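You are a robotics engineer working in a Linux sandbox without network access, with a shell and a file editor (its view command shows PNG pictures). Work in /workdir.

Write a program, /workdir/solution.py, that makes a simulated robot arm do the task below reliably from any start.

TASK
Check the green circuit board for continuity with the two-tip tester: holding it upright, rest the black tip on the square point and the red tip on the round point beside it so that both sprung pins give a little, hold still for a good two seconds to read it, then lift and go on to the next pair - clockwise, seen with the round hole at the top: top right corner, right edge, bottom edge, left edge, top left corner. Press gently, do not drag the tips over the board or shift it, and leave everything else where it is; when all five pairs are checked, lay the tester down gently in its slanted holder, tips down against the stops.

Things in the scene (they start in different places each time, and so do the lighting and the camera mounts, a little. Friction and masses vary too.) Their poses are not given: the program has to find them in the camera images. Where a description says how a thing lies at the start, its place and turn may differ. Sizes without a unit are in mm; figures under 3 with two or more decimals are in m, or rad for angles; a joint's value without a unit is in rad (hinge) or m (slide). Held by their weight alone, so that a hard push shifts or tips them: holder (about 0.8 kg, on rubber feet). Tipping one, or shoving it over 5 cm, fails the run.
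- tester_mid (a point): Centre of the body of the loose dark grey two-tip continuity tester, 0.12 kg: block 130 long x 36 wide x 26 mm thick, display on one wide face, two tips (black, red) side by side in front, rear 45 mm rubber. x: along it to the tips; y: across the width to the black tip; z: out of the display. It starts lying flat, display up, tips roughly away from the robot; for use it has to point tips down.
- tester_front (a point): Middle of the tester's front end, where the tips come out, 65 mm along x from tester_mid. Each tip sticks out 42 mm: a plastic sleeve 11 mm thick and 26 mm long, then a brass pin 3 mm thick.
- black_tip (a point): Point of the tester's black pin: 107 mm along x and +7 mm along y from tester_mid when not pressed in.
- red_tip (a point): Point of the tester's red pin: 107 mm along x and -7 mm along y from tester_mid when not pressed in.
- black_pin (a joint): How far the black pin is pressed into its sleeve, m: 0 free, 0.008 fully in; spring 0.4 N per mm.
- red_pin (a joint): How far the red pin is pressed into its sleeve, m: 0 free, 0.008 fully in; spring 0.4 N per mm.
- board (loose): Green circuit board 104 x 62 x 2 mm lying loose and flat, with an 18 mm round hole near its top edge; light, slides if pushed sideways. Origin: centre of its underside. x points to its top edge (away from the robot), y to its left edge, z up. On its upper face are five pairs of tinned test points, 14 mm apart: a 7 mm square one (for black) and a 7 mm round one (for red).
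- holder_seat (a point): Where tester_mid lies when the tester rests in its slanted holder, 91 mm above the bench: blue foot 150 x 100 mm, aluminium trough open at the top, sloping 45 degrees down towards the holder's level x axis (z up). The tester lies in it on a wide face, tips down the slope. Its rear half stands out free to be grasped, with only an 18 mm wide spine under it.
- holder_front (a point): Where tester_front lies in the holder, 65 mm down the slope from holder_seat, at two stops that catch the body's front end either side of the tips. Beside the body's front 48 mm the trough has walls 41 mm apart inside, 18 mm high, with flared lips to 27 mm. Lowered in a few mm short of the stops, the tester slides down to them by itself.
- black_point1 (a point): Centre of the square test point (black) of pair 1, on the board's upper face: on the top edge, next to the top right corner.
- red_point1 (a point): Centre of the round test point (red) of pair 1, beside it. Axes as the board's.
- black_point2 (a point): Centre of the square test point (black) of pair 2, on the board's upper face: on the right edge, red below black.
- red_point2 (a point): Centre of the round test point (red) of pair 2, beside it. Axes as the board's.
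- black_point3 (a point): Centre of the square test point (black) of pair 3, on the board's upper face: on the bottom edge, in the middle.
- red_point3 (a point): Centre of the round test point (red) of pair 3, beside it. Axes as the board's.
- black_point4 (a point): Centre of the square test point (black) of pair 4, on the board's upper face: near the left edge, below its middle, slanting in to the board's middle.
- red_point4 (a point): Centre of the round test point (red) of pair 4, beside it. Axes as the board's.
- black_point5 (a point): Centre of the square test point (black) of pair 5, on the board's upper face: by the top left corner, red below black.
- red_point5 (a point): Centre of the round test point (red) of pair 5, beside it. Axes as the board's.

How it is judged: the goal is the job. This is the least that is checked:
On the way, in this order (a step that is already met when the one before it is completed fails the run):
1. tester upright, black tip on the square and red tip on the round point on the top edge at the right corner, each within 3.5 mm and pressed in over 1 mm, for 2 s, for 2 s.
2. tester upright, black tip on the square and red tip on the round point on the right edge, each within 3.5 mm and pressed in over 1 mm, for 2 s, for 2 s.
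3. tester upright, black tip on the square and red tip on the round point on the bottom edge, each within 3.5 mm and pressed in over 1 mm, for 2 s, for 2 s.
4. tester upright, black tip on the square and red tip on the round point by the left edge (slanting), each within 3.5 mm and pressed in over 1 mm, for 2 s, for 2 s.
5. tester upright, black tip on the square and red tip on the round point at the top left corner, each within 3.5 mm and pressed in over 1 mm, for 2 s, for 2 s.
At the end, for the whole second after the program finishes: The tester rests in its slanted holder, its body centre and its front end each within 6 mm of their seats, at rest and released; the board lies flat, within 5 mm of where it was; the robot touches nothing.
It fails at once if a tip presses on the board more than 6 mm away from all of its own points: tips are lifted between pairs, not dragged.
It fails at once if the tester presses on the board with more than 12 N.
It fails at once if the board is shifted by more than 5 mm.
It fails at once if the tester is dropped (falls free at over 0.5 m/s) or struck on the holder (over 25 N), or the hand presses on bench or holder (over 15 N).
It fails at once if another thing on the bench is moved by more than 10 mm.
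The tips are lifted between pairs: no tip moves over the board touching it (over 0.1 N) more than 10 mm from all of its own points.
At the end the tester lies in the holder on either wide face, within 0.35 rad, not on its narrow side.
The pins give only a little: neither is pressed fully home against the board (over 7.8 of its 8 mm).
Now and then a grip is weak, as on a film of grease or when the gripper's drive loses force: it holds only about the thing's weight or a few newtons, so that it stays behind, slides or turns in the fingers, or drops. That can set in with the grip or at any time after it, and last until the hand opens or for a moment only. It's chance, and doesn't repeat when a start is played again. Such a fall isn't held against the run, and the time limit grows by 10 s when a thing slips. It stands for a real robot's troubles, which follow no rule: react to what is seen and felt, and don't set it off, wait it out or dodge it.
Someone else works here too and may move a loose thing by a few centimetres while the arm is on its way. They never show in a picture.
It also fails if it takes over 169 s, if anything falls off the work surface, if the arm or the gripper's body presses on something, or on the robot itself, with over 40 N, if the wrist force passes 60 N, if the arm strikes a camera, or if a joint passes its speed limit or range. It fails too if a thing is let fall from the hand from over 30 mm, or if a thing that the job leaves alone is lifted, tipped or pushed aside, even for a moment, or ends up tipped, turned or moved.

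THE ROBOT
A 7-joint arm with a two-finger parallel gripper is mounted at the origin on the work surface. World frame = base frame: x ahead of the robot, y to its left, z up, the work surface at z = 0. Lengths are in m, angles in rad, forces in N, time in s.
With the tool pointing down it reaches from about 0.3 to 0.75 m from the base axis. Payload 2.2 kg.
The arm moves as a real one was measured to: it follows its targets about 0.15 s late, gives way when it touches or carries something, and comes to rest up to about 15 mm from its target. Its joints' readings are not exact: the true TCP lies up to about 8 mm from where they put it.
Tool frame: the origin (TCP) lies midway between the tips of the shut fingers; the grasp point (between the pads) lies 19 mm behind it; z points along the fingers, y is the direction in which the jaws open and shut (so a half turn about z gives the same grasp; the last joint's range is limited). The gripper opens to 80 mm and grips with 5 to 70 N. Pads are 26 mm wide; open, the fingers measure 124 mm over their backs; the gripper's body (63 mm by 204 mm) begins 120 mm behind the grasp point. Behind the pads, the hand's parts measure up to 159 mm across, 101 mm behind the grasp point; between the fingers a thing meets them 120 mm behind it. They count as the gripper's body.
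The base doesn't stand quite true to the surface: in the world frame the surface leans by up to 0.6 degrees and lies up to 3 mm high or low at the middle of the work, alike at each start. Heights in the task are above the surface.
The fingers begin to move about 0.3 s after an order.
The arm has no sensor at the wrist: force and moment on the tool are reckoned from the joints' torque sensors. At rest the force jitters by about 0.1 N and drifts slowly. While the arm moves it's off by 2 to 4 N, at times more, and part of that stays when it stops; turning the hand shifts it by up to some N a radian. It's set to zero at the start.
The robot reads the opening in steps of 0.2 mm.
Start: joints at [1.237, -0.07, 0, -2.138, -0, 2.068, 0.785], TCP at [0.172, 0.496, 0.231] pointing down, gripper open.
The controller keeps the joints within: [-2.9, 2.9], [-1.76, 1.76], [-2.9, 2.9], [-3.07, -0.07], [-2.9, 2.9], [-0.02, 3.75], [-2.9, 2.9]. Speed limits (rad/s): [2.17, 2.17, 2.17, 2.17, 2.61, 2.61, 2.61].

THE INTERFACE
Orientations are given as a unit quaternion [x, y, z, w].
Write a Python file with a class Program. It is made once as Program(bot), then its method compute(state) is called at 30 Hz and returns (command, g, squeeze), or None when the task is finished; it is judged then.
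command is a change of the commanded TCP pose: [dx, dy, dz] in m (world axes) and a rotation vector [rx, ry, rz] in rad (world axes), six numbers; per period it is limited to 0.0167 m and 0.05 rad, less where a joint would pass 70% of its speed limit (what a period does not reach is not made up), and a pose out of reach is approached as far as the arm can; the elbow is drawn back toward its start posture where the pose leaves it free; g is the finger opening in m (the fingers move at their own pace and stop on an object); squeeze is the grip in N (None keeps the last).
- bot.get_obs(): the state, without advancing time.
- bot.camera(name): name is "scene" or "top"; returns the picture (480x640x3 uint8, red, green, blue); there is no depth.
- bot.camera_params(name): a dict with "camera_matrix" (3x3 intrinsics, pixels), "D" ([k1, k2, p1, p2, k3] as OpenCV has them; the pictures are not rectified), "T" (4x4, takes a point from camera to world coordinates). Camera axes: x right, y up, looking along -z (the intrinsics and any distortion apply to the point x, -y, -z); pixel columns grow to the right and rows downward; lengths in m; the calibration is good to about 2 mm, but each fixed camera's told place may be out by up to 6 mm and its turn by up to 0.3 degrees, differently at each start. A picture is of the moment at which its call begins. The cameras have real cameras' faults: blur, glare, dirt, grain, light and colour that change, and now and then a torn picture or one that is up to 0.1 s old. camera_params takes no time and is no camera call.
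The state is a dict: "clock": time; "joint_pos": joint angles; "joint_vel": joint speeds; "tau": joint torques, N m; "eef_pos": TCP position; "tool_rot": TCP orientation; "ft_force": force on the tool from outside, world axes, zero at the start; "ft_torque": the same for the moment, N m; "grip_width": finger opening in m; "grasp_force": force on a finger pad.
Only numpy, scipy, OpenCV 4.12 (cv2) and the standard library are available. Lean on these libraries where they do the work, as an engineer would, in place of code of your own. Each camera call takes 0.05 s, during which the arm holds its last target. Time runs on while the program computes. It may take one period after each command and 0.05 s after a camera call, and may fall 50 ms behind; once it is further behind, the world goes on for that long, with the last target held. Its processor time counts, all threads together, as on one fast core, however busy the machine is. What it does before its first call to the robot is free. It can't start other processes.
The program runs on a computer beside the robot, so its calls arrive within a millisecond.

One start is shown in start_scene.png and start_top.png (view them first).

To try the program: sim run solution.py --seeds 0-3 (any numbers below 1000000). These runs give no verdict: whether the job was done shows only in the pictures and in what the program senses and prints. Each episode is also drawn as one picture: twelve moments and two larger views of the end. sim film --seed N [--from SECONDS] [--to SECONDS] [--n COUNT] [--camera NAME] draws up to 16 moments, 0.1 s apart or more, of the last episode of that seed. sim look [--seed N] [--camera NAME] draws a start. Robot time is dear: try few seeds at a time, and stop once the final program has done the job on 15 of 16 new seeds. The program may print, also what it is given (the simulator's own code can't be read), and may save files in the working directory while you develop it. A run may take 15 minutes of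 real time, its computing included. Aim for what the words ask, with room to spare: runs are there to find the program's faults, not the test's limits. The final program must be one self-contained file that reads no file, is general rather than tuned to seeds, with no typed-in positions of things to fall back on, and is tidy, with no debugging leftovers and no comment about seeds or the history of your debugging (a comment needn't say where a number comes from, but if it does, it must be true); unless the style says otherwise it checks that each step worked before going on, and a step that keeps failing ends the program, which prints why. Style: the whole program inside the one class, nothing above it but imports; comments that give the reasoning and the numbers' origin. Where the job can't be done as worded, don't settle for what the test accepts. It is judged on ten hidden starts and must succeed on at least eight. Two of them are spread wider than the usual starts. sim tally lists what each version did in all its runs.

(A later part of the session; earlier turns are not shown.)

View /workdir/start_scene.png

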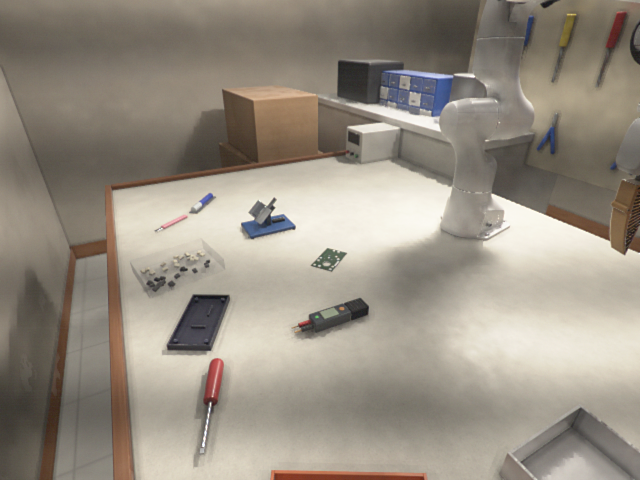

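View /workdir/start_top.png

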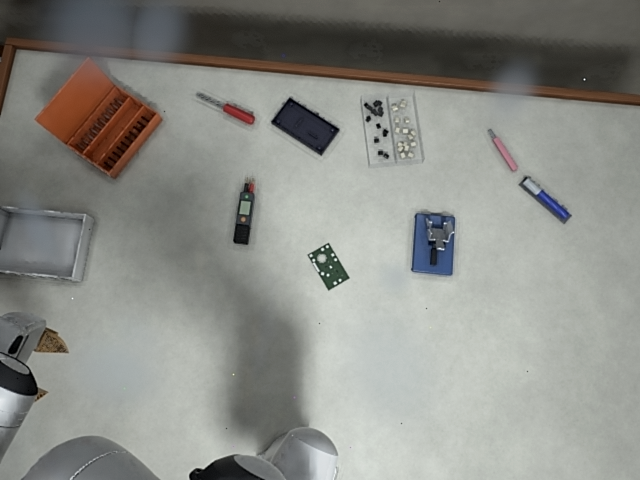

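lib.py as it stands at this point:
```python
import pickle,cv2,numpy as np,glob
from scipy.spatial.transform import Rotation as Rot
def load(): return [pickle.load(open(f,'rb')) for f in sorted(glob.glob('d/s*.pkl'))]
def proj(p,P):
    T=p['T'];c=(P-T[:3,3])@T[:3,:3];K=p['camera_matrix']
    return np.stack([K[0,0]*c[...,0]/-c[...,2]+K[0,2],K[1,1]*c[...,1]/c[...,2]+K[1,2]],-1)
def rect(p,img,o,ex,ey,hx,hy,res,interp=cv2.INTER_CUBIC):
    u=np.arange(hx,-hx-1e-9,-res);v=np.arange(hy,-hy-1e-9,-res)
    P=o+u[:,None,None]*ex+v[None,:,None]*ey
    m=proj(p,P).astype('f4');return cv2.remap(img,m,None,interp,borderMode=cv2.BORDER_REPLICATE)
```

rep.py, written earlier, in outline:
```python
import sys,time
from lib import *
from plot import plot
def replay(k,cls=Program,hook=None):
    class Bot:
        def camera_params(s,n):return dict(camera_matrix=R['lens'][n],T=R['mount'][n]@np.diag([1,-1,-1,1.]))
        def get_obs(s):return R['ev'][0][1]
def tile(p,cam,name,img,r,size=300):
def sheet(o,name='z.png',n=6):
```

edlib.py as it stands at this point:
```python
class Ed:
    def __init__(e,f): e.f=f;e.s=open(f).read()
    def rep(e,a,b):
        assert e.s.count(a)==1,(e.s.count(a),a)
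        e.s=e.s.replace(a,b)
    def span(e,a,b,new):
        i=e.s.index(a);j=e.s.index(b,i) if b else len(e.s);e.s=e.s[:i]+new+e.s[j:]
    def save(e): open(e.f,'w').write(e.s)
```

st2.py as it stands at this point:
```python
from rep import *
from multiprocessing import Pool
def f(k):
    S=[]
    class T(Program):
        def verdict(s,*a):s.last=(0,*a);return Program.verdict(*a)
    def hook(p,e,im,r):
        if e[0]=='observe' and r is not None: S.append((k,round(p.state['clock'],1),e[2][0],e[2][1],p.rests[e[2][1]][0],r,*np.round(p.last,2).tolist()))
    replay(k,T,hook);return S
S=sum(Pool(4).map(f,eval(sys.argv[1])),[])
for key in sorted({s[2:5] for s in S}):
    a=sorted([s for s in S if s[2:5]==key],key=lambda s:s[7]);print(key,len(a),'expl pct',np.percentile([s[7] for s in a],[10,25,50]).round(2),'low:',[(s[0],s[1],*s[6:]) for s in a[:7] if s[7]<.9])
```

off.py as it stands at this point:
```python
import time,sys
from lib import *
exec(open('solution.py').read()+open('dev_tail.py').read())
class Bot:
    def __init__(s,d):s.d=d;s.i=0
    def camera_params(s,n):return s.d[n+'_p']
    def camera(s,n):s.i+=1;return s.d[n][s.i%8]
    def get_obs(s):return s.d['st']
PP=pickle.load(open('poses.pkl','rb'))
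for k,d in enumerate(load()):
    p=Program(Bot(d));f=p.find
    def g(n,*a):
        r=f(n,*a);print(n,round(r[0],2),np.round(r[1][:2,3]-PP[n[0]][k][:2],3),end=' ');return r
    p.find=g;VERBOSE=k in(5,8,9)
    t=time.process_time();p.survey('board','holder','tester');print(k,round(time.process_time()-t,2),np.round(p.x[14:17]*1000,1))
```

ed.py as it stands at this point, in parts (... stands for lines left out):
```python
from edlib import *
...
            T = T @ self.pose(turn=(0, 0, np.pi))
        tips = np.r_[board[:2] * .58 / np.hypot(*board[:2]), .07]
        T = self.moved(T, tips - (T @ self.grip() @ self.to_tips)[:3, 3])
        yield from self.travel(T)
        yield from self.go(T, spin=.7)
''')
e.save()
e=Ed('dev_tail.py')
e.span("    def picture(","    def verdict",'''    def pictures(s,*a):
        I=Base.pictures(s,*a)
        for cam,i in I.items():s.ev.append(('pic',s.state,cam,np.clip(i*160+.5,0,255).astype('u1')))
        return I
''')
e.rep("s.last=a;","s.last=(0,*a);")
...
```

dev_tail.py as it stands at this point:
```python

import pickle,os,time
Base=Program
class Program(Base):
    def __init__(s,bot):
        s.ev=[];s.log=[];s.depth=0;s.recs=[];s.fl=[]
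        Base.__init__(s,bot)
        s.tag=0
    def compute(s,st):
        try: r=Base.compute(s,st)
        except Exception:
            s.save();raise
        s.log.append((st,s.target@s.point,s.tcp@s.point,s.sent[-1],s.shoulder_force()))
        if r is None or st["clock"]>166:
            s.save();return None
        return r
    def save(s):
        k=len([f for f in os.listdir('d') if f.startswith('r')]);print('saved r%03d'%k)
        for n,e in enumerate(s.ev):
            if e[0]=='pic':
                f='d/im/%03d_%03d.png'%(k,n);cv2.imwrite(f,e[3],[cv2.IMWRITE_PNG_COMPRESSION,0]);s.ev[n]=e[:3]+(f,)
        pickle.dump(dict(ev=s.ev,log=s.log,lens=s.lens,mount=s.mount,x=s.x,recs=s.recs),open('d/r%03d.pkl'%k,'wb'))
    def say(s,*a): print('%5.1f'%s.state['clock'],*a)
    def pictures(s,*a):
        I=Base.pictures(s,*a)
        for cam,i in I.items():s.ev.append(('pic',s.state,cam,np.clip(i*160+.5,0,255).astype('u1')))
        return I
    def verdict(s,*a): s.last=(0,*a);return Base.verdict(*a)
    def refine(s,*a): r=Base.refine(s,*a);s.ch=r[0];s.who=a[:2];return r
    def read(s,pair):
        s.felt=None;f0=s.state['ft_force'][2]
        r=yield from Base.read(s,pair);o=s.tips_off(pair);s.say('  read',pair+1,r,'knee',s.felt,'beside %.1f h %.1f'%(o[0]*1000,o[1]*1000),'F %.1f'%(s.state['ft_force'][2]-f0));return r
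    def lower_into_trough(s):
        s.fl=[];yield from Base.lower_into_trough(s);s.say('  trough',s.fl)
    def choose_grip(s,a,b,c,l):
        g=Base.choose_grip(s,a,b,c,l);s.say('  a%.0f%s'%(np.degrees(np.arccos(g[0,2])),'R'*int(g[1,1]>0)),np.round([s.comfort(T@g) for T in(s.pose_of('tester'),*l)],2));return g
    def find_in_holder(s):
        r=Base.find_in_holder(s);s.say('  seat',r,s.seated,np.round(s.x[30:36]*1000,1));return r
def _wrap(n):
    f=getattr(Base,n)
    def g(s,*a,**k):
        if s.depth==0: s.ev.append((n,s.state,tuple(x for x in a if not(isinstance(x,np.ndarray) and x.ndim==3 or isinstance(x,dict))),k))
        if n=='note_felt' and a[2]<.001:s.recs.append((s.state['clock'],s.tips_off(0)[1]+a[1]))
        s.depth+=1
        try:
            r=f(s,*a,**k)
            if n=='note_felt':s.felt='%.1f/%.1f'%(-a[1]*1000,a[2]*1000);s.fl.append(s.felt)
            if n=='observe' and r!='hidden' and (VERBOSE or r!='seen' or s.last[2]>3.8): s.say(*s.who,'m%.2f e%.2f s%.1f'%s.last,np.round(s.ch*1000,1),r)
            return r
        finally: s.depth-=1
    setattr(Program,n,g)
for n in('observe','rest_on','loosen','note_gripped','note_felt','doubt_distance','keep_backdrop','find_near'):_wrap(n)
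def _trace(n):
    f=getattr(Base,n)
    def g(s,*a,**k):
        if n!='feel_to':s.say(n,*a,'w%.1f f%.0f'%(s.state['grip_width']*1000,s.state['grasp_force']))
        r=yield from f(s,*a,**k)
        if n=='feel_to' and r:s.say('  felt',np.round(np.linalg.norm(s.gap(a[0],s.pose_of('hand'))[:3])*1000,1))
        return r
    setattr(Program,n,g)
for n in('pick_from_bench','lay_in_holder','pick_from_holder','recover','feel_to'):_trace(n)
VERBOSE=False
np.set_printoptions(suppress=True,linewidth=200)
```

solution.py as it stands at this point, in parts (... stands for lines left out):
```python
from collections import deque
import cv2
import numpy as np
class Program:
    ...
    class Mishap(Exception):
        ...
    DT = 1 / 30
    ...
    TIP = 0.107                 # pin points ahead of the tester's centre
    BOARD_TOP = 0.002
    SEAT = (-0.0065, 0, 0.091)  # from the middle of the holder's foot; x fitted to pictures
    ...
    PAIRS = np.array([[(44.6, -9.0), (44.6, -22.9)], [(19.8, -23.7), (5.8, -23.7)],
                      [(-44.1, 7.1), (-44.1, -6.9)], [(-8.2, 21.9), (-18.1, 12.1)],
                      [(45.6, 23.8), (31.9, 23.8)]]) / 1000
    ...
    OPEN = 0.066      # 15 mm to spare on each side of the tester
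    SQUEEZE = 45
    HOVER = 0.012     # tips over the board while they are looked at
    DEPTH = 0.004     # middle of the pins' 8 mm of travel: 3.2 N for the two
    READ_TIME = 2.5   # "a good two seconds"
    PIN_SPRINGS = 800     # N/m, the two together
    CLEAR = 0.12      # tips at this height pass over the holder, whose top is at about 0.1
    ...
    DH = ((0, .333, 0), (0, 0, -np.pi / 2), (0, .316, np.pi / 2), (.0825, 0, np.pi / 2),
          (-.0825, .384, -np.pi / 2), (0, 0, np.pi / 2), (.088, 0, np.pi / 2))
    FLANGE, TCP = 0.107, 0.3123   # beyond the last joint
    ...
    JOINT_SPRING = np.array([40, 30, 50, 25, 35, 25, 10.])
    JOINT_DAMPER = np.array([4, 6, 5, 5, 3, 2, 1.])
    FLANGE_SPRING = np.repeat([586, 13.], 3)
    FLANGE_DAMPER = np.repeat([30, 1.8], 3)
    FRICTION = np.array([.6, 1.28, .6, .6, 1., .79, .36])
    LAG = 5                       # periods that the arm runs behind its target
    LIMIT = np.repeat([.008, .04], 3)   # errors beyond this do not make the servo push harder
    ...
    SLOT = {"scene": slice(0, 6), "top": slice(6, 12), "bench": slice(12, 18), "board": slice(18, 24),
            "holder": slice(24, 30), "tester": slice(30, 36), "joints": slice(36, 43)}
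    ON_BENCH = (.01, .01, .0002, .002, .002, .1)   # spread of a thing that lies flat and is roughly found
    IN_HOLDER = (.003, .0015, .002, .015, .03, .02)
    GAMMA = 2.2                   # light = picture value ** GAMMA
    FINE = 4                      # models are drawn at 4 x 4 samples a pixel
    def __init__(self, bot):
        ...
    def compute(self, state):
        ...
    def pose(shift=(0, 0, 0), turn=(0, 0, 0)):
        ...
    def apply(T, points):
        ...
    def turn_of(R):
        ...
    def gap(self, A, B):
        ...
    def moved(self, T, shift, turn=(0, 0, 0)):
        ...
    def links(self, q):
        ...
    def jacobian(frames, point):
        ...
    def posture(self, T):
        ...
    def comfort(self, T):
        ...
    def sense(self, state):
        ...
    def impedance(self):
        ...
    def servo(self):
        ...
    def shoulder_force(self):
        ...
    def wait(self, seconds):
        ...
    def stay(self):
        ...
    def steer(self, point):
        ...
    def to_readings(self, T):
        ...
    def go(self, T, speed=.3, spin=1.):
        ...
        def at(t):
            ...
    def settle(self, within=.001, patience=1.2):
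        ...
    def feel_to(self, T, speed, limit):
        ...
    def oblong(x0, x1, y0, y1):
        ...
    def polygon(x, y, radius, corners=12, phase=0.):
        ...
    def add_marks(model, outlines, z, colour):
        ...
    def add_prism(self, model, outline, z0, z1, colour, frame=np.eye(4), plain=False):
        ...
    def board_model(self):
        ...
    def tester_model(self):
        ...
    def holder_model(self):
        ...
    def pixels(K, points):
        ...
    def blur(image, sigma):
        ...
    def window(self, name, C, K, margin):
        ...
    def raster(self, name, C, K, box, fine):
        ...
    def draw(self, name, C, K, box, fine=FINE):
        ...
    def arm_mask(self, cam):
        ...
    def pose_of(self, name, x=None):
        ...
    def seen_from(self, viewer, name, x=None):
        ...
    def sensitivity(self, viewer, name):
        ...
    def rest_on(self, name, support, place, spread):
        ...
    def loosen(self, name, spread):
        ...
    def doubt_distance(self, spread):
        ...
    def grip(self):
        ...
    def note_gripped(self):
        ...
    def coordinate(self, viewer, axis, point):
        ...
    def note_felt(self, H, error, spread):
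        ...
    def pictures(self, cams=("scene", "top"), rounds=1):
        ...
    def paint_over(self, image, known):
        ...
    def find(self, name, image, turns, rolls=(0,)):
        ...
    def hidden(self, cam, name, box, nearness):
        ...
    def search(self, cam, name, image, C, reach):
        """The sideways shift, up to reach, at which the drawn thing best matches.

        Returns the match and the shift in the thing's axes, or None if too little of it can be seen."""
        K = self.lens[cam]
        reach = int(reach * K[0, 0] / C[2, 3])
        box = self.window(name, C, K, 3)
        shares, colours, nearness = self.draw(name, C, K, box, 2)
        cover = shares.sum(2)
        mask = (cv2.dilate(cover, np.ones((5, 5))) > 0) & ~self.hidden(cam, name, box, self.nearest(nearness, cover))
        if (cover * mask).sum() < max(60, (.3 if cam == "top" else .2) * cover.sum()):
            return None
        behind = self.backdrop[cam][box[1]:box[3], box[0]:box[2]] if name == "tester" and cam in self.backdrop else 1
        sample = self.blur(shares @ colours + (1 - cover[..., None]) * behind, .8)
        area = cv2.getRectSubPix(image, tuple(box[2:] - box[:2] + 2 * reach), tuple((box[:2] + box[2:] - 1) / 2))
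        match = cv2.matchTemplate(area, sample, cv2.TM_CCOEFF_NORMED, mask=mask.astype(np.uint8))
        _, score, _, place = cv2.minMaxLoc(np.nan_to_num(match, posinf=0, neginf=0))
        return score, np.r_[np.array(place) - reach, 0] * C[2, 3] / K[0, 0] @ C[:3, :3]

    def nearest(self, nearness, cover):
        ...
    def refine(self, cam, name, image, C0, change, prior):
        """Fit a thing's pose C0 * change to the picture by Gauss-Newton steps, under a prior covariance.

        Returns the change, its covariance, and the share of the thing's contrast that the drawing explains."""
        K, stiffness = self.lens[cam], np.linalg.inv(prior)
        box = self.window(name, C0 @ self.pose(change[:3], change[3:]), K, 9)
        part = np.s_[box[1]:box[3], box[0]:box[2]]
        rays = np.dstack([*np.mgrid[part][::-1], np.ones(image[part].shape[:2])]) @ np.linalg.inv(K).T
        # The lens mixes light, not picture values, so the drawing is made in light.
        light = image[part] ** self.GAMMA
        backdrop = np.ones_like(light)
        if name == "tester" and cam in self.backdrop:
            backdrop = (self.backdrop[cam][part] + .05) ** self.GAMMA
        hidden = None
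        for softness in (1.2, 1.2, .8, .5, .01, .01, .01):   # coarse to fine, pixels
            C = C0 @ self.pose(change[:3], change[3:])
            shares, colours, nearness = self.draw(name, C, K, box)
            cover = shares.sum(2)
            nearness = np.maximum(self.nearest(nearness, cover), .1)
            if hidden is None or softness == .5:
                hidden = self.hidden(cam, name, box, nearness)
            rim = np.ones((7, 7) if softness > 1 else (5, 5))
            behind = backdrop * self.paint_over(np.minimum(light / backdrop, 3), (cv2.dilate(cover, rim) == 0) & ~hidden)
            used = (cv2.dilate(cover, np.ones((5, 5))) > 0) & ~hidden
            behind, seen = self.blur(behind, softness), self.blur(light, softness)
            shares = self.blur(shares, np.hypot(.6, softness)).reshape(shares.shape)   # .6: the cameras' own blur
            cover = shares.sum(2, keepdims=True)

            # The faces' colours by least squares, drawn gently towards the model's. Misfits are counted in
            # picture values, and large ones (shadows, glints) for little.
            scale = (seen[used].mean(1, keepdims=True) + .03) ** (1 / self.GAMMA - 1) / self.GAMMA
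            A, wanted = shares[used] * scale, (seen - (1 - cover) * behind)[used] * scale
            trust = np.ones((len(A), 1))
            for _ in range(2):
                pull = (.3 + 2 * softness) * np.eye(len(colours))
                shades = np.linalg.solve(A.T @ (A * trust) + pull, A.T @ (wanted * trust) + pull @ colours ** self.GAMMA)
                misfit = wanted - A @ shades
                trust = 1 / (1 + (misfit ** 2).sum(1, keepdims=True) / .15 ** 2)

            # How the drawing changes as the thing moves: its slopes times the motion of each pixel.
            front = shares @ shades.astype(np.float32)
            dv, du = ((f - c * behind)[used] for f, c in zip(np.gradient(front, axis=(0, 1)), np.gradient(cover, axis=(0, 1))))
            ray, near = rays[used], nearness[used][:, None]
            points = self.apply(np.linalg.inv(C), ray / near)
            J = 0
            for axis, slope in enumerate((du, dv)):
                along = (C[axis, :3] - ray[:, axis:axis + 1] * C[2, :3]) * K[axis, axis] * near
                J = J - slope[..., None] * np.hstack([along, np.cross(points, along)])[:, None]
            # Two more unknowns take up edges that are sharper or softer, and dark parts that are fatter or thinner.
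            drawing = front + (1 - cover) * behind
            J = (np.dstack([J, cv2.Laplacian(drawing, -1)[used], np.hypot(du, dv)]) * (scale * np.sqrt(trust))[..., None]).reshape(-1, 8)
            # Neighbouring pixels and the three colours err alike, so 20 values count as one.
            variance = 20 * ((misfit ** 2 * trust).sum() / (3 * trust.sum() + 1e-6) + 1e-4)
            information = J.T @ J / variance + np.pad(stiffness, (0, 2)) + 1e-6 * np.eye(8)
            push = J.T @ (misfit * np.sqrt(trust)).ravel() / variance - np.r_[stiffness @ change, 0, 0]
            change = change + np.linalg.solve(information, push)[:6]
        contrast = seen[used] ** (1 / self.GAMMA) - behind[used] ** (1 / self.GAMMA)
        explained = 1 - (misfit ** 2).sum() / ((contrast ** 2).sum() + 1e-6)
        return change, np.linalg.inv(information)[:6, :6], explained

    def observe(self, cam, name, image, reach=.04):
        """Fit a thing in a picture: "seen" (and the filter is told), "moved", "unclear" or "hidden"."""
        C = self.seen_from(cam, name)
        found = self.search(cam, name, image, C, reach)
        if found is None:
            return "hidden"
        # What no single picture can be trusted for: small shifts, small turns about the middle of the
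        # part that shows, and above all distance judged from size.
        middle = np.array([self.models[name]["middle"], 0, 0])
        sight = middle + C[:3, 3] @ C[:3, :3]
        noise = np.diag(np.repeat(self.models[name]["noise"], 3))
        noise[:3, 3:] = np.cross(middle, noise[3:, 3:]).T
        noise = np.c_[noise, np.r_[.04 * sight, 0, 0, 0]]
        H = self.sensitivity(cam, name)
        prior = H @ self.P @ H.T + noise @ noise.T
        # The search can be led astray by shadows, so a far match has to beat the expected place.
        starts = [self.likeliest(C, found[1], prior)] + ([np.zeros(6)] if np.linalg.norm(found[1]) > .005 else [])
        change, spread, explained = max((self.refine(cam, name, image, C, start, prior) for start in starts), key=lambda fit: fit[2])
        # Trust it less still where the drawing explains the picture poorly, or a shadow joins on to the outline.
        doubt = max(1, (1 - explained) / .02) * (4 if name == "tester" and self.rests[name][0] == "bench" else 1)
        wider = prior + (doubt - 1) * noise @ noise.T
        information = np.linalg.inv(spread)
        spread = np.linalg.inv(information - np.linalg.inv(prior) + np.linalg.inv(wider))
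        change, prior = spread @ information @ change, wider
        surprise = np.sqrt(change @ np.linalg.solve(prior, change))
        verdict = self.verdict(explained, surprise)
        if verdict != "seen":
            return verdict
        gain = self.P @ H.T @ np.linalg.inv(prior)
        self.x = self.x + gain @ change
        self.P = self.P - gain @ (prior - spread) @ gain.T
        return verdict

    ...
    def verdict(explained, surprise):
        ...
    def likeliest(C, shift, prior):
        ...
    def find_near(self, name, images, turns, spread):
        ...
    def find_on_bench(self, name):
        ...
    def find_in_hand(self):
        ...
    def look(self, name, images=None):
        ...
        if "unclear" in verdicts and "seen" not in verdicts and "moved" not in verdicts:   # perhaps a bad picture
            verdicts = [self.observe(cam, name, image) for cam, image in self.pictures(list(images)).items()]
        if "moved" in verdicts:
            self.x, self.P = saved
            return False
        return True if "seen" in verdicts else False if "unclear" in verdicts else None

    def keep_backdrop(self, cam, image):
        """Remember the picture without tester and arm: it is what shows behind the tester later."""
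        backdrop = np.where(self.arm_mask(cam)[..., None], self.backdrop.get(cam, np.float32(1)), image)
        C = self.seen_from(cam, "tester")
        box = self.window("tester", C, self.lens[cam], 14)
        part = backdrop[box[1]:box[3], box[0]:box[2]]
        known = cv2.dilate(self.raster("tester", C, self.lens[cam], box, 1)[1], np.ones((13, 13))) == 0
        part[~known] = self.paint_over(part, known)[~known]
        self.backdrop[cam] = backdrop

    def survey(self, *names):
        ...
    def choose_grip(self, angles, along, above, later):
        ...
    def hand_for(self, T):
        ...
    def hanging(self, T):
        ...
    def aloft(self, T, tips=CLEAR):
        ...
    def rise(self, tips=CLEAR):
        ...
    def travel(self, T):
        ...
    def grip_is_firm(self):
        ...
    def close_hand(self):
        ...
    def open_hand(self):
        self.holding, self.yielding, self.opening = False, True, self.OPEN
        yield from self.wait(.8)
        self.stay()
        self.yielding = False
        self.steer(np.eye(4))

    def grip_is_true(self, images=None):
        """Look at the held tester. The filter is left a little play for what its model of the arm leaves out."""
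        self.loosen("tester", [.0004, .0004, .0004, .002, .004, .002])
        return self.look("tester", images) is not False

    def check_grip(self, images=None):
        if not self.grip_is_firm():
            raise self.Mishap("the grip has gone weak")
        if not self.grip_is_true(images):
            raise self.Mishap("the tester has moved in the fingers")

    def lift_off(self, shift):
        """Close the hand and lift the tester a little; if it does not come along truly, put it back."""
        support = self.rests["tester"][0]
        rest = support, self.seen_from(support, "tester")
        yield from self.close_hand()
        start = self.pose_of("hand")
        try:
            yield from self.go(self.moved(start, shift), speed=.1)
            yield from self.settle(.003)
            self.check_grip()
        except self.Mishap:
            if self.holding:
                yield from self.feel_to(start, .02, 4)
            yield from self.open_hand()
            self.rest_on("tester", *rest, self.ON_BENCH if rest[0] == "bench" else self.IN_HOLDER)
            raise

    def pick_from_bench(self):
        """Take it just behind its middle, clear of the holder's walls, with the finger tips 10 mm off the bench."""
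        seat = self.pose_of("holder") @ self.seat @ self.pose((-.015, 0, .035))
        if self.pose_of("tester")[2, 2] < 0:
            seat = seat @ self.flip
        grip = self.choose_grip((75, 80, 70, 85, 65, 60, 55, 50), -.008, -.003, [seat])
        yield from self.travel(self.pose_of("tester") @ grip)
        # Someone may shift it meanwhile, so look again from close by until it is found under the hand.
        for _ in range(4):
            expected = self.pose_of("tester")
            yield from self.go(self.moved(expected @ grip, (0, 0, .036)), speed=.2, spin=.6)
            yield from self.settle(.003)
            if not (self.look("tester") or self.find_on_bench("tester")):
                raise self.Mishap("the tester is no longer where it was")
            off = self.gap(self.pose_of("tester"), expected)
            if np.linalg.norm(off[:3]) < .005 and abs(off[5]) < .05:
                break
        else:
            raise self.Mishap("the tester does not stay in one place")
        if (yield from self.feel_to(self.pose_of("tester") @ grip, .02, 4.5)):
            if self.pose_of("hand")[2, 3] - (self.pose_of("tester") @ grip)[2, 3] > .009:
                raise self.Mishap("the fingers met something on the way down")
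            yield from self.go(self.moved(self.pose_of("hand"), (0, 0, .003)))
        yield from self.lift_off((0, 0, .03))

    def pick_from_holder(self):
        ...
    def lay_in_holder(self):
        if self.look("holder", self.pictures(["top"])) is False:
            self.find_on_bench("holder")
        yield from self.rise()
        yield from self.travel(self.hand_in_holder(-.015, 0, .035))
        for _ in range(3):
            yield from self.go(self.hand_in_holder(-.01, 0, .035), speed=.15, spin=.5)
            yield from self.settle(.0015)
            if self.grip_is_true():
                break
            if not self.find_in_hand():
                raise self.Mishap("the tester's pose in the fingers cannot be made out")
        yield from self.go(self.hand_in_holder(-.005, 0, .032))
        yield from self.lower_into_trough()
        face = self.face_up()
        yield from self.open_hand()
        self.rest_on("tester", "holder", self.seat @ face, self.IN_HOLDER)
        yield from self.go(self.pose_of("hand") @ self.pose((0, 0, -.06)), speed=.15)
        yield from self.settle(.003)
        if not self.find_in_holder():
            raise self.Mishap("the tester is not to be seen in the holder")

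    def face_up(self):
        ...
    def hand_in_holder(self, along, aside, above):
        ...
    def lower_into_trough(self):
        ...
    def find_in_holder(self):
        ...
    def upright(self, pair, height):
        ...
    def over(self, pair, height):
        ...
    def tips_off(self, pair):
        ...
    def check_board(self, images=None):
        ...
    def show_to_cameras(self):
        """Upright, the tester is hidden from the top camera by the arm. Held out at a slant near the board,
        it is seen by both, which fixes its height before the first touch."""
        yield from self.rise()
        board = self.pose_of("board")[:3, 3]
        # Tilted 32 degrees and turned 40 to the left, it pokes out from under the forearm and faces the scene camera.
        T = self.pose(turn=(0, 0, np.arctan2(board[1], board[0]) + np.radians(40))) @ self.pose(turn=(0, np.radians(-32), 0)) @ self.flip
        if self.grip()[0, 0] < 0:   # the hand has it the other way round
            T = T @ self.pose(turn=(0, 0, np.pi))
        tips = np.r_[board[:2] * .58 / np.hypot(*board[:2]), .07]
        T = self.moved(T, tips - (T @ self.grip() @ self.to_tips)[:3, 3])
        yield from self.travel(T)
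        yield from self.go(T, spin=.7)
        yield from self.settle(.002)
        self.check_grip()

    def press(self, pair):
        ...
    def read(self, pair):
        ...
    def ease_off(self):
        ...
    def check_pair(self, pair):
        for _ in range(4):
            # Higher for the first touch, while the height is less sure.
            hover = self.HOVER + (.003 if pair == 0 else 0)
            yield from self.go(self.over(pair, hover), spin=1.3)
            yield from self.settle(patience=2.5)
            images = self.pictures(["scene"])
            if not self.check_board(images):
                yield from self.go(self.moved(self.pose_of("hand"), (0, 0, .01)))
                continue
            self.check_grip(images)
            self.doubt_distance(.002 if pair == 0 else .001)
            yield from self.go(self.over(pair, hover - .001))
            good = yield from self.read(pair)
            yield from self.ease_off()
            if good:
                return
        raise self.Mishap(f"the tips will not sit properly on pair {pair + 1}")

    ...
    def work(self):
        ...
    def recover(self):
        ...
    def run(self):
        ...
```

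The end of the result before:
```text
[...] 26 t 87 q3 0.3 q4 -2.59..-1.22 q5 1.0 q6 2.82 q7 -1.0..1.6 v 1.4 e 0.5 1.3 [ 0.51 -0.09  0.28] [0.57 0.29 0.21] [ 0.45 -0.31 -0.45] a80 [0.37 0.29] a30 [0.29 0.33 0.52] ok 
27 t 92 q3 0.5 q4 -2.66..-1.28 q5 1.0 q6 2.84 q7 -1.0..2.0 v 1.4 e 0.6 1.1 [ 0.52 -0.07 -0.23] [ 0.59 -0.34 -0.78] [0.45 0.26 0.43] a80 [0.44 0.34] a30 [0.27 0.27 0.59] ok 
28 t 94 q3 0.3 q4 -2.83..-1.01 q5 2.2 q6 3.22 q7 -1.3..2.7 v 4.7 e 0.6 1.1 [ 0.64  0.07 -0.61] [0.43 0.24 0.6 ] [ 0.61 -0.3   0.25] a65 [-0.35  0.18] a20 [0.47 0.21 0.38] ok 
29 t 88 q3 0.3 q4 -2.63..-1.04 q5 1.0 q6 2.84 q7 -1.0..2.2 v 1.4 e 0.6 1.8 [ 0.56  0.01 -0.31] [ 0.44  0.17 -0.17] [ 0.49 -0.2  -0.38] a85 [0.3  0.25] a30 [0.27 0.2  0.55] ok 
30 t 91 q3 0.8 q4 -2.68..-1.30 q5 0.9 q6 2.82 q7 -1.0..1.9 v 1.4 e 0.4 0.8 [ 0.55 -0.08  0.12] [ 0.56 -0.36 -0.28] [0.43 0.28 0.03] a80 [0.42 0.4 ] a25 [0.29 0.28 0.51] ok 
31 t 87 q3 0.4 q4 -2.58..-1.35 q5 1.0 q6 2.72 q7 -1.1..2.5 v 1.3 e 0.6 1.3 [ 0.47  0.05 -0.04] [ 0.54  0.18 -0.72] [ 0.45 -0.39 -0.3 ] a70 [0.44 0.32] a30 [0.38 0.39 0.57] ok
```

```bash
cd /workdir; export OMP_NUM_THREADS=1 OPENBLAS_NUM_THREADS=1; cat > dbg.py <<'E'
import sys
from lib import *
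import rep
s=open('solution.py').read().replace("        contrast = seen[used]","        self.dbg.append((self.state['clock'],cam,name,seen,behind,backdrop,front+(1-cover)*behind,used))\n        contrast = seen[used]")
G={};exec(s,G);B=G['Program'];o=[]
for k,t,cam in eval(sys.argv[1]):
    B.dbg=[];rep.replay(k,B)
    d=[d for d in B.dbg if abs(d[0]-t)<.06 and d[1]==cam and d[2]=='tester'][-1]
    g=lambda x:np.clip(np.maximum(x,0)**(1/2.2)*190,0,255).astype('u1')
    o+=[cv2.resize(x,(330,330),interpolation=0)[...,::-1] for x in(g(d[3]),g(d[5]),g(d[4]),g(d[6]),(np.clip(128+2*(g(d[3])*1.-g(d[6])),0,255)*d[7][...,None]).astype('u1'))]
rep.sheet(o,n=5)
E
python3 dbg.py "[(12,33.3,'scene'),(11,34.9,'top'),(7,36.8,'scene'),(15,.6,'top')]"
```

View /workdir/z.png

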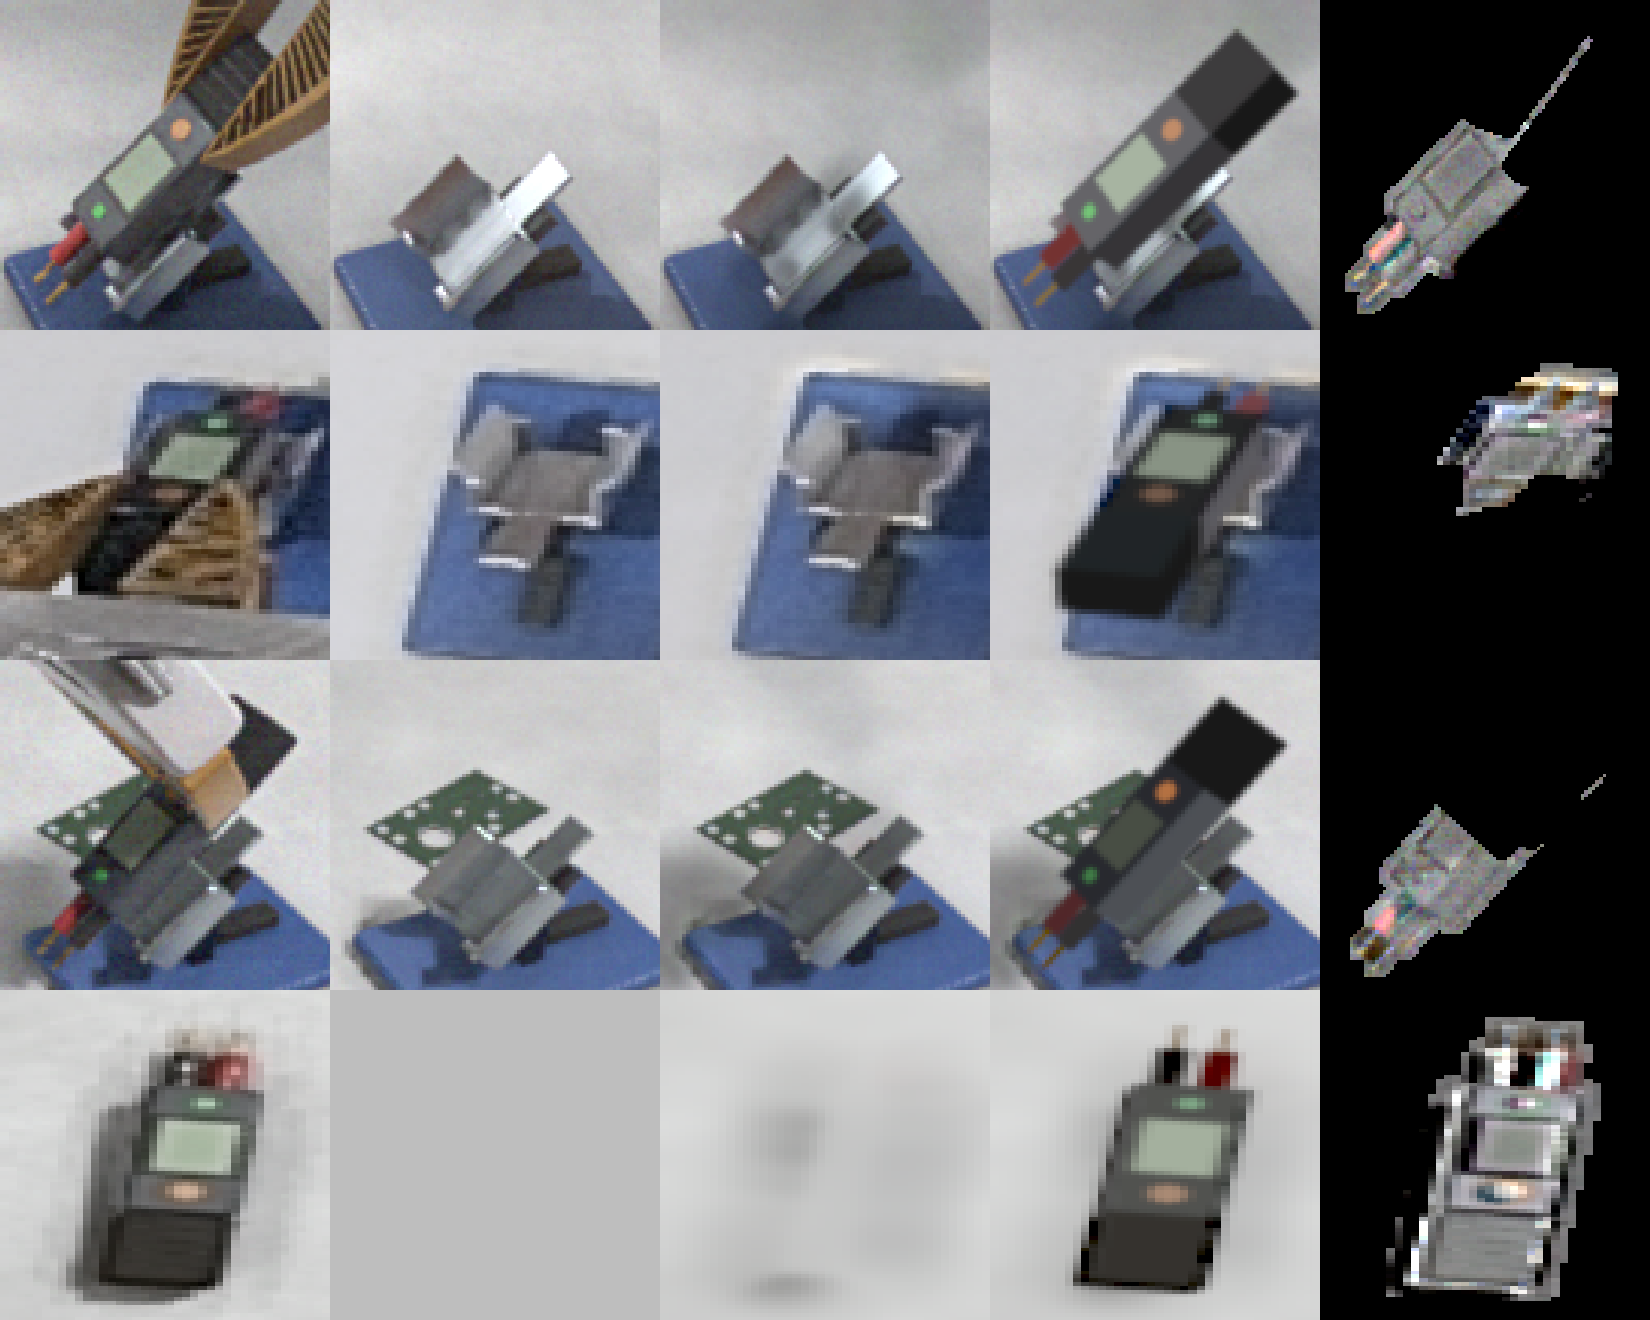

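```bash
cd /workdir; cat > ed.py <<'E'
from edlib import *
e=Ed('solution.py')
e.span("        contrast = seen[used]","        return change, np.linalg.inv",'''        seen, behind, drawing = (np.maximum(part[used], 0) ** (1 / self.GAMMA) for part in (seen, behind, drawing))
        explained = 1 - np.minimum((seen - drawing) ** 2, .3 ** 2).sum() / (((seen - behind) ** 2).sum() + 1e-6)
''')
e.rep('''        if name == "tester" and cam in self.backdrop:
            backdrop''','''        if self.has_backdrop(name):
            backdrop''')
e.rep('''if name == "tester" and cam in self.backdrop else 1''','''if self.has_backdrop(name) else 1''')
e.rep('''    def keep_backdrop''','''    def has_backdrop(self, name):
        """Things on the bench are seen against the bare bench."""
        return self.rests[name][0] != "bench"

    def keep_backdrop''')
e.rep('''if not (self.look("tester") or self.find_on_bench("tester")):''','''if not self.find_on_bench("tester"):''')
e.rep('''        if self.look("holder", self.pictures(["top"])) is False:''','''        if self.look("holder") is False:''')
e.rep('''        face = self.face_up()
''','''        self.loosen("holder", self.NUDGE)
        face = self.face_up()
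''')
e.rep('''            yield from self.ease_off()
''','''            yield from self.ease_off()
            self.loosen("board", self.NUDGE)
''')
e.rep("    GAMMA =","    NUDGE = (.0005, .0005, 0, 0, 0, .006)        # what a touch may do to a thing\n    GAMMA =")
e.save()
E
python3 ed.py; export OMP_NUM_THREADS=1 OPENBLAS_NUM_THREADS=1; python3 st2.py "range(4,16)"; python3 off.py | grep -v "^  0.0" | cut -c1-170
```

```text
('scene', 'board', 'bench') 87 expl pct [0.96 0.97 0.98] low: []
('scene', 'holder', 'bench') 12 expl pct [0.91 0.94 0.96] low: []
('scene', 'tester', 'bench') 28 expl pct [0.94 0.96 0.97] low: [(14, 8.4, 0.0, 0.79, 1.67), (13, 6.4, 0.0, 0.88, 7.65)]
('scene', 'tester', 'hand') 192 expl pct [0.97 0.99 0.99] low: [(11, 12.6, 0.0, 0.83, 1.31), (7, 36.8, 0.0, 0.88, 1.62)]
('scene', 'tester', 'holder') 28 expl pct [0.88 0.96 0.98] low: [(7, 18.2, 0.0, -4.5, 1.33), (7, 18.7, 0.0, -1.32, 1.63), (8, 94.1, 0.0, 0.85, 0.22), (8, 25.3, 0.0, 0.89, 0.52), (9, 98.7, 0.0, 0.89, 0.88)]
('top', 'board', 'bench') 25 expl pct [0.97 0.98 0.98] low: []
('top', 'holder', 'bench') 36 expl pct [0.93 0.95 0.96] low: []
('top', 'tester', 'bench') 15 expl pct [0.89 0.92 0.93] low: [(13, 6.4, 0.0, 0.87, 10.08), (13, 8.3, 0.0, 0.87, 0.77)]
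('top', 'tester', 'hand') 15 expl pct [0.78 0.83 0.9 ] low: [(11, 34.9, 0.0, 0.77, 0.61), (14, 13.0, 0.0, 0.77, 3.54), (6, 33.4, 0.0, 0.79, 1.92), (14, 46.7, 0.0, 0.81, 0.56), (12, 33.3, 0.0, 0.85, 1.18), (4, 28.9, 0.0, 0.89, 1.45)]
('top', 'tester', 'holder') 13 expl pct [0.77 0.81 0.89] low: [(7, 18.7, 0.0, 0.29, 0.23), (5, 94.7, 0.0, 0.77, 1.17), (10, 101.6, 0.0, 0.78, 0.97), (13, 94.7, 0.0, 0.81, 0.81), (6, 95.1, 0.0, 0.82, 0.95), (15, 159.5, 0.0, 0.87, 0.7), (15, 57.9, 0.0, 0.89, 0.65)]
board 0.97 [ 0.001 -0.001] holder 0.91 [ 0.001 -0.001] tester 0.81 [ 0.001 -0.   ] 0 4.42 [ 1.1  5.4 -0. ]
board 0.96 [ 0.001 -0.001] holder 0.91 [ 0.003 -0.002] tester 0.93 [ 0.001 -0.   ] 1 4.5 [ 0.1  5.9 -3.3]
board 0.95 [ 0.002 -0.001] holder 0.89 [ 0.001 -0.001] tester 0.75 [-0.001 -0.001] 2 3.78 [-0.   1.7 -2.3]
board 0.96 [-0.    -0.001] holder 0.85 [ 0.002 -0.002] tester 0.92 [0.001 0.002] 3 3.29 [ 0.3  3.6 -3.4]
board 0.95 [-0.002 -0.001] holder 0.86 [ 0.    -0.001] tester 0.8 [-0.001 -0.002] 4 3.63 [-0.1  5.5 -1.8]
board 0.97 [0. 0.] holder 0.83 [ 0.003 -0.001] tester 0.9 [ 0.002 -0.003]   0.0 top board m0.00 e0.98 s0.5 [ 0.4  0.6  0.9 -0.9 -0.3 52.7] seen
5 3.83 [0.2 3.2 0.9]
board 0.94 [-0.001  0.   ] holder 0.9 [0.002 0.   ] tester 0.92 [0.    0.001] 6 3.51 [-0.   1.3 -1.2]
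board 0.94 [ 0.002 -0.001] holder 0.9 [ 0.001 -0.003] tester 0.86 [-0.001  0.001] 7 3.55 [ 0.2  2.5 -3.7]
board 0.96 [-0.001  0.002] holder 0.85 [-0.001 -0.002] tester 0.77 [ 0.002 -0.002]   0.0 top board m0.00 e0.97 s0.6 [-0.2 -0.7  8.5 -0.8 -0.3 55.2] seen
8 4.22 [-0.1  3.6 -1.8]
board 0.98 [0.002 0.001] holder 0.86 [ 0.002 -0.   ] tester 0.88 [ 0.001 -0.   ]   0.0 top board m0.00 e0.98 s0.3 [-1.   0.6 -1.7  0.4 -1.9 -0.6] seen
9 4.47 [ 0.3  3.8 -4.6]
board 0.98 [0.002 0.   ] holder 0.86 [0.005 0.001] tester 0.9 [-0.    -0.001] 10 4.63 [-0.   1.4 -3.5]
board 0.96 [0.002 0.002] holder 0.89 [ 0.003 -0.002] tester 0.85 [ 0.001 -0.001] 11 4.19 [ 0.2  4.8 -1.6]
```

```bash
cd /workdir; cat > ed.py <<'E'
from edlib import *
e=Ed('solution.py')
e.rep('''        # Trust it less still''','''        surprise = np.sqrt(change @ np.linalg.solve(prior, change))
        # Trust it less still''')
e.rep('''        change, prior = spread @ information @ change, wider
        surprise = np.sqrt(change @ np.linalg.solve(prior, change))
''','''        change, prior = spread @ information @ change, wider
        surprise = max(.7 * surprise, np.sqrt(change @ np.linalg.solve(prior, change)))
''')
e.span("    def grip_is_true","    def lift_off",'''    def grip_looks_true(self, images=None):
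        """Look at the held tester. The filter is left a little play for what its model of the arm leaves out."""
        self.loosen("tester", [.0004, .0004, .0004, .002, .004, .002])
        return self.look("tester", images) is not False

    def has_slipped(self):
        """True if the held tester is found to have moved in the fingers; the filter then has its new pose."""
        before = self.grip() @ self.to_tips
        return (not self.grip_looks_true() and self.find_in_hand()
                and np.linalg.norm(self.gap(self.grip() @ self.to_tips, before)[:3]) > .003)

    def check_grip(self, images=None):
        """Over the board nothing less than a firm grip and a clear sight of the tester will do."""
        if not self.grip_is_firm():
            raise self.Mishap("the grip has gone weak")
        if not self.grip_looks_true(images):
            raise self.Mishap("the tester has moved in the fingers")

''')
e.rep('''            self.check_grip()
        except''','''            if not self.grip_is_firm() or self.has_slipped():
                raise self.Mishap("the tester did not come up properly with the hand")
        except''')
e.rep('''            if self.grip_is_true():
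                break
            if not self.find_in_hand():
                raise self.Mishap("the tester's pose in the fingers cannot be made out")
''','''            if not self.has_slipped():
                break
''')
e.save()
e=Ed('dev_tail.py')
e.rep("        return r\n    def save","        if INJECT and r is not None and not getattr(s,'inj',0) and eval(INJECT):s.inj=st['clock'];s.say('INJECT')\n        if r is not None and st['clock']<getattr(s,'inj',-9)+.45:r=(r[0],.042,r[2])\n        return r\n    def save")
e.rep("VERBOSE=False","VERBOSE=False;INJECT=None")
e.save()
E
python3 ed.py; cat > inj.sh <<'E'
cat solution.py dev_tail.py > dev.py; echo "INJECT='''$2'''" >> dev.py; sim run dev.py --seeds $1 | grep -v "lay_in\|drawn\|printed"
E
sh inj.sh 20-21 "s.holding and s.tcp[2,3]>.11"; sh inj.sh 22-23 "s.holding and s.checked==0 and s.state['clock']>30 and s.tcp[2,3]>.17 and abs(s.tcp[1,3])<.15"
```

```text
seed 20: ran (118.66 s, 8.82 s of it while the program computed)
  peaks (forces smoothed over 0.04 s; joint_speed as a share of its limit): {'wrist_N': 8.3, 'joint_speed': 0.69}; upsets: ['tester was moved 26 mm at 5.7 s']
      0.5 pick_from_bench w80.5 f0
      0.5   a65 [0.19 0.31]
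     19.0 INJECT
    At 20 s: the tester slipped out of the fingers.
     20.0 recover w19.7 f0
     23.8 scene tester m0.00 e-3.71 s2.1 [ -0.7  -4.6  -3.6 -14.6  -5.9  71. ] unclear
     23.8 top tester m0.00 e-0.10 s4.9 [  5.3   1.9  -5.1  -0.5 -14.9  -2.1] unclear
     24.3 scene tester m0.00 e-3.66 s2.2 [ -0.7  -4.3  -3.2 -14.9  -5.6  71.9] unclear
     24.3 top tester m0.00 e-0.14 s4.6 [ 18.    4.7 -13.7  -1.  -21.7   6.8] unclear
     24.8 scene tester m0.00 e-2.17 s2.5 [  33.1  -58.3  -69.   -10.9   53.6 -114.4] unclear
     24.8 top tester m0.00 e-0.37 s1.1 [ 32.5  11.  -26.2  52.1  60.5  79.6] unclear
     24.8   seat False False [0. 0. 0. 0. 0. 0.]
     25.3 scene tester m0.00 e-1.80 s3.2 [ -0.7   6.5   5.3  -2.9  15.3 -62.8] unclear
     25.3 top tester m0.00 e-0.27 s1.6 [ 52.7 -14.5  35.4   1.8  19.   -4.9] unclear
     25.9 scene tester m0.00 e-1.74 s3.2 [ -0.6   6.9   5.9  -2.1  16.6 -61.5] unclear
     25.9 top tester m0.00 e-0.11 s4.5 [ 72.7 -20.8  45.5   1.1  -0.8   2.1] unclear
     26.4 scene tester m0.00 e-1.79 s2.2 [ 15.3  45.   57.8 186.6  24.8  50.3] unclear
     26.4 top tester m0.00 e-1.37 s1.5 [  61.1  -16.6   44.9  -89.7 -101.9  -30.1] unclear
     26.4   seat False False [0. 0. 0. 0. 0. 0.]
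     27.2 pick_from_bench w65.9 f0
     27.2   a65 [0.31 0.31]
     47.4   trough ['5.3/2.0', '1.7/2.0']
     49.8   seat True True [ -0.6  -0.5   0.7  14.3 -39.8  34. ]
     49.8 pick_from_holder w65.9 f0
     49.8   a30 [0.38 0.33 0.54]
     69.4   read 1 True knee 0.6/0.4 beside 1.3 h -3.8 F 2.8
     78.5   read 2 True knee 0.0/0.4 beside 0.9 h -3.7 F 2.8
     87.2   read 3 True knee 0.3/0.4 beside 0.4 h -3.8 F 3.5
     95.6   read 4 True knee 0.2/0.4 beside 0.4 h -3.8 F 2.3
    104.3   read 5 True knee -0.3/0.4 beside 0.9 h -3.7 F 2.2
    114.6   trough ['1.3/2.0', '-0.0/2.0']
    116.6   seat True True [  0.3  -0.2   0.4  19.5 -30.5  21.9]
    All five pairs are checked and the tester is in its holder.
    saved r016
seed 21: ran (125.97 s, 7.71 s of it while the program computed)
  peaks (forces smoothed over 0.04 s; joint_speed as a share of its limit): {'wrist_N': 3.34, 'joint_speed': 0.69}
      0.5 pick_from_bench w80.5 f0
      0.5   a70 [-0.18  0.09]
     17.3 INJECT
    At 18 s: the tester slipped out of the fingers.
     18.4 recover w19.7 f0
     22.7 scene tester m0.00 e-22.34 s1.3 [  6.3 -21.8 -40.5  -1.2  -1.4   2.1] unclear
     22.7 top tester m0.00 e-0.63 s0.9 [-1.1 -0.7 -0.2 -0.4 -8.3  5.8] unclear
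     23.3 scene tester m0.00 e-20.09 s1.3 [  6.3 -21.9 -40.6  -0.8  -2.5   1.4] unclear
     23.3 top tester m0.00 e-1.04 s0.9 [-0.2 -0.4 -0.6 -0.4 -7.1  4.9] unclear
     23.8 scene tester m0.00 e-74.71 s2.3 [ 28.4 -38.7 -69.8  54.   84.1 -74.2] unclear
     23.8 top tester m0.00 e-88.75 s1.6 [ 20.8  -3.3   0.1 -45.2  82.4 123.4] unclear
     23.8   seat False False [0. 0. 0. 0. 0. 0.]
     24.2 scene tester m0.00 e-12.61 s1.2 [ 7.4 21.3 39.8 -0.8  1.5 -1.6] unclear
     24.2 top tester m0.00 e-11.54 s0.4 [-2.3  1.2 -0.5 -0.3  8.5 -7.4] unclear
     24.6 scene tester m0.00 e-17.75 s1.2 [ 7.4 20.1 37.4 -1.   0.2 -3.8] unclear
     24.6 top tester m0.00 e-12.26 s0.4 [-2.6  1.3 -0.7 -0.4  8.9 -7.7] unclear
     25.1 scene tester m0.00 e-145.83 s2.5 [  28.    29.8   58.    97.5 -179.7  143.6] unclear
     25.1 top tester m0.00 e-46.98 s1.6 [  28.4   -0.4    3.8   21.9  -96.9 -135.7] unclear
     25.1   seat False False [0. 0. 0. 0. 0. 0.]
     25.9 pick_from_bench w65.9 f0
     25.9   a70 [-0.01  0.09]
     50.7   trough ['1.1/2.0', '-0.0/2.0']
     53.4   seat True True [  0.8  -0.4   0.4   0.1 -20.8  11.8]
     53.4 pick_from_holder w65.9 f0
     53.4   a20 [0.2  0.21 0.52]
     74.4   read 1 True knee -0.8/0.4 beside 1.6 h -4.0 F 2.6
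     83.5   read 2 True knee -0.3/0.4 beside 1.4 h -3.8 F 3.6
     92.5   read 3 True knee -0.5/0.4 beside 0.4 h -4.2 F 3.1
    101.5   read 4 True knee 0.3/0.4 beside 0.6 h -3.6 F 2.4
    110.1   read 5 True knee 0.4/0.4 beside 0.5 h -3.7 F 2.2
    121.6   trough ['2.6/2.0', '-0.0/2.0']
    124.0   seat True True [  0.6  -0.7   1.3  -0.9 -19.8  20.7]
    All five pairs are checked and the tester is in its holder.
    saved r017
2 run
seed 22: ran (137.62 s, 7.82 s of it while the program computed)
  peaks (forces smoothed over 0.04 s; joint_speed as a share of its limit): {'wrist_N': 6.11, 'joint_speed': 0.52}
      0.5 pick_from_bench w80.5 f0
      0.5   a75 [0.39 0.32]
     23.1   trough ['4.4/2.0', '2.7/2.0']
     25.4   seat True True [-0.1 -0.6  1.1 -6.1 -1.5  1.9]
     25.4 pick_from_holder w65.9 f0
     25.4   a15 [0.45 0.5  0.64]
     34.4 INJECT
    At 35 s: the tester slipped out of the fingers.
     35.4 recover w19.7 f0
     40.5 scene tester m0.00 e-6.32 s1.2 [  8.1 -26.8 -25.4  -4.2  -2.7  -0.6] unclear
     40.5 top tester m0.00 e-0.85 s1.4 [ 23.5   8.6 -16.6   1.3   7.3   3.7] unclear
     41.0 scene tester m0.00 e-5.77 s1.1 [  7.6 -24.9 -23.5  -3.7  -3.3  -2.1] unclear
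     41.0 top tester m0.00 e-0.70 s1.3 [ 27.4  11.  -16.4  -0.5  19.6   2.4] unclear
     41.5 scene tester m0.00 e-6.44 s1.8 [  15.   -30.1  -34.8 -219.3   76.6  -58.1] unclear
     41.5   seat False False [0. 0. 0. 0. 0. 0.]
     42.0 scene tester m0.00 e-3.91 s0.9 [ 7.2 20.5 19.2 -0.2  1.   1.6] unclear
     42.0 top tester m0.00 e-1.10 s1.1 [ 22.9  -8.6  12.5  -0.5 -20.7  -2.5] unclear
     42.5 scene tester m0.00 e-3.72 s0.8 [ 7.1 20.2 18.9 -0.   0.7  1.2] unclear
     42.5 top tester m0.00 e-0.63 s1.5 [ -7.2   2.3  -7.6   0.7 -16.8  10. ] unclear
     43.0 scene tester m0.00 e-10.25 s1.5 [ 12.1  34.6  37.1 -76.1  72.5 -51.1] unclear
     43.0   seat False False [0. 0. 0. 0. 0. 0.]
     43.8 pick_from_bench w66.1 f0
     43.8   a85R [0.33 0.2 ]
     61.8   trough ['0.5/2.0', '-0.0/2.0']
     64.2   seat True True [ -0.7   0.5  -0.7  11.   16.4 -20.1]
     64.2 pick_from_holder w65.9 f0
     64.2   a15R [0.42 0.43 0.6 ]
     87.6   read 1 True knee 0.6/0.4 beside 0.7 h -4.0 F 3.9
     96.7   read 2 True knee 0.1/0.4 beside 0.3 h -4.0 F 4.7
    106.0   read 3 True knee -0.3/0.4 beside 0.5 h -4.0 F 3.9
    114.3   read 4 True knee -0.0/0.4 beside 0.7 h -3.8 F 2.4
    122.5   read 5 True knee 0.3/0.4 beside 0.2 h -3.9 F 1.9
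    133.6   trough ['0.7/2.0', '-0.0/2.0']
    135.6   seat True True [ -0.5   0.8  -1.1   3.7  20.9 -17.8]
    All five pairs are checked and the tester is in its holder.
    saved r018
seed 23: ran (133.34 s, 8.61 s of it while the program computed)
  peaks (forces smoothed over 0.04 s; joint_speed as a share of its limit): {'wrist_N': 4.51, 'joint_speed': 0.66}; upsets: ['tester was moved 27 mm at 3.4 s']
      0.5 pick_from_bench w80.5 f0
      0.5   a65 [0.23 0.29]
     21.6   trough ['2.5/2.0', '-0.0/2.0']
     24.0   seat True True [ 0.6 -0.6  1.1  9.1 -7.5  4.2]
     24.0 pick_from_holder w65.9 f0
     24.0   a15 [0.41 0.35 0.54]
     30.5 top tester m0.00 e0.72 s1.6 [-54.3  14.5  30.4   0.5  -8.8  -2.6] unclear
     32.2 INJECT
    At 33 s: the tester slipped out of the fingers.
     33.3 recover w19.7 f0
     38.3 scene tester m0.00 e-20.54 s1.8 [ -0.3 -17.  -19.4   2.3  15.1   8.3] unclear
     38.3 top tester m0.00 e-2.42 s1.7 [ 95.5 -26.2 -57.9  -7.   15.4  14.6] unclear
     38.8 scene tester m0.00 e-21.62 s0.8 [ -0.3 -12.5 -14.2   1.7  19.2  10.6] unclear
     38.8 top tester m0.00 e-2.50 s1.7 [ 93.7 -25.7 -56.9  -7.3  14.3  14.2] unclear
     39.3 scene tester m0.00 e-70.88 s2.4 [ -2.9 -29.3 -26.8 475.  -41.8 -53.4] unclear
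     39.3 top tester m0.00 e-204.80 s1.6 [  8.9 -10.4   3.1 152.1  46.6  57.4] unclear
     39.3   seat False False [0. 0. 0. 0. 0. 0.]
     39.7 scene tester m0.00 e-17.14 s0.8 [ -0.2   7.9  10.5   2.6 -15.1  -6.3] unclear
     39.7 top tester m0.00 e-2.95 s1.7 [ 89.   24.4  53.1  -7.  -18.5 -13.8] unclear
     40.2 scene tester m0.00 e-14.62 s0.7 [  0.3   2.2   4.1   2.1 -20.4  -8.8] unclear
     40.2 top tester m0.00 e-3.10 s1.7 [ 90.6  24.8  54.1  -6.5 -18.2 -13.3] unclear
     40.6 scene tester m0.00 e-38.72 s2.3 [ -4.2  28.7  19.5 484.4  26.8 -26.5] unclear
     40.6 top tester m0.00 e-147.24 s1.4 [  0.6   3.5 -10.9 130.7 -87.4 -24.4] unclear
     40.6   seat False False [0. 0. 0. 0. 0. 0.]
     41.3 pick_from_bench w66.1 f0
     41.3   a60 [0.48 0.33]
     60.1   trough ['1.2/2.0', '-0.0/2.0']
     62.5   seat True True [ 0.2 -0.5  0.9  9.3 -9.3  1.7]
     62.5 pick_from_holder w66.1 f0
     62.5   a15 [0.41 0.35 0.54]
     68.8 top tester m0.00 e0.74 s1.5 [-40.8  11.1  22.3  -0.4  -8.7  -2.5] unclear
     81.8   read 1 True knee 0.7/0.4 beside 0.7 h -3.8 F 2.1
     91.0   read 2 True knee 0.0/0.4 beside 0.4 h -3.9 F 1.8
     99.8   read 3 True knee -0.1/0.4 beside 0.2 h -4.0 F 1.8
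    108.7   read 4 True knee 0.4/0.4 beside 0.3 h -4.0 F 3.9
    117.6   read 5 True knee 0.2/0.4 beside 0.5 h -3.7 F 4.0
    126.4 top tester m0.00 e0.63 s0.7 [-2.   0.5  0.2  1.  -6.8 -1.3] unclear
    129.4   trough ['2.0/2.0', '-0.0/2.0']
    131.4   seat True True [ 0.2  0.   1.3 12.6 -4.8  0.5]
    All five pairs are checked and the tester is in its holder.
    saved r019
2 run
```

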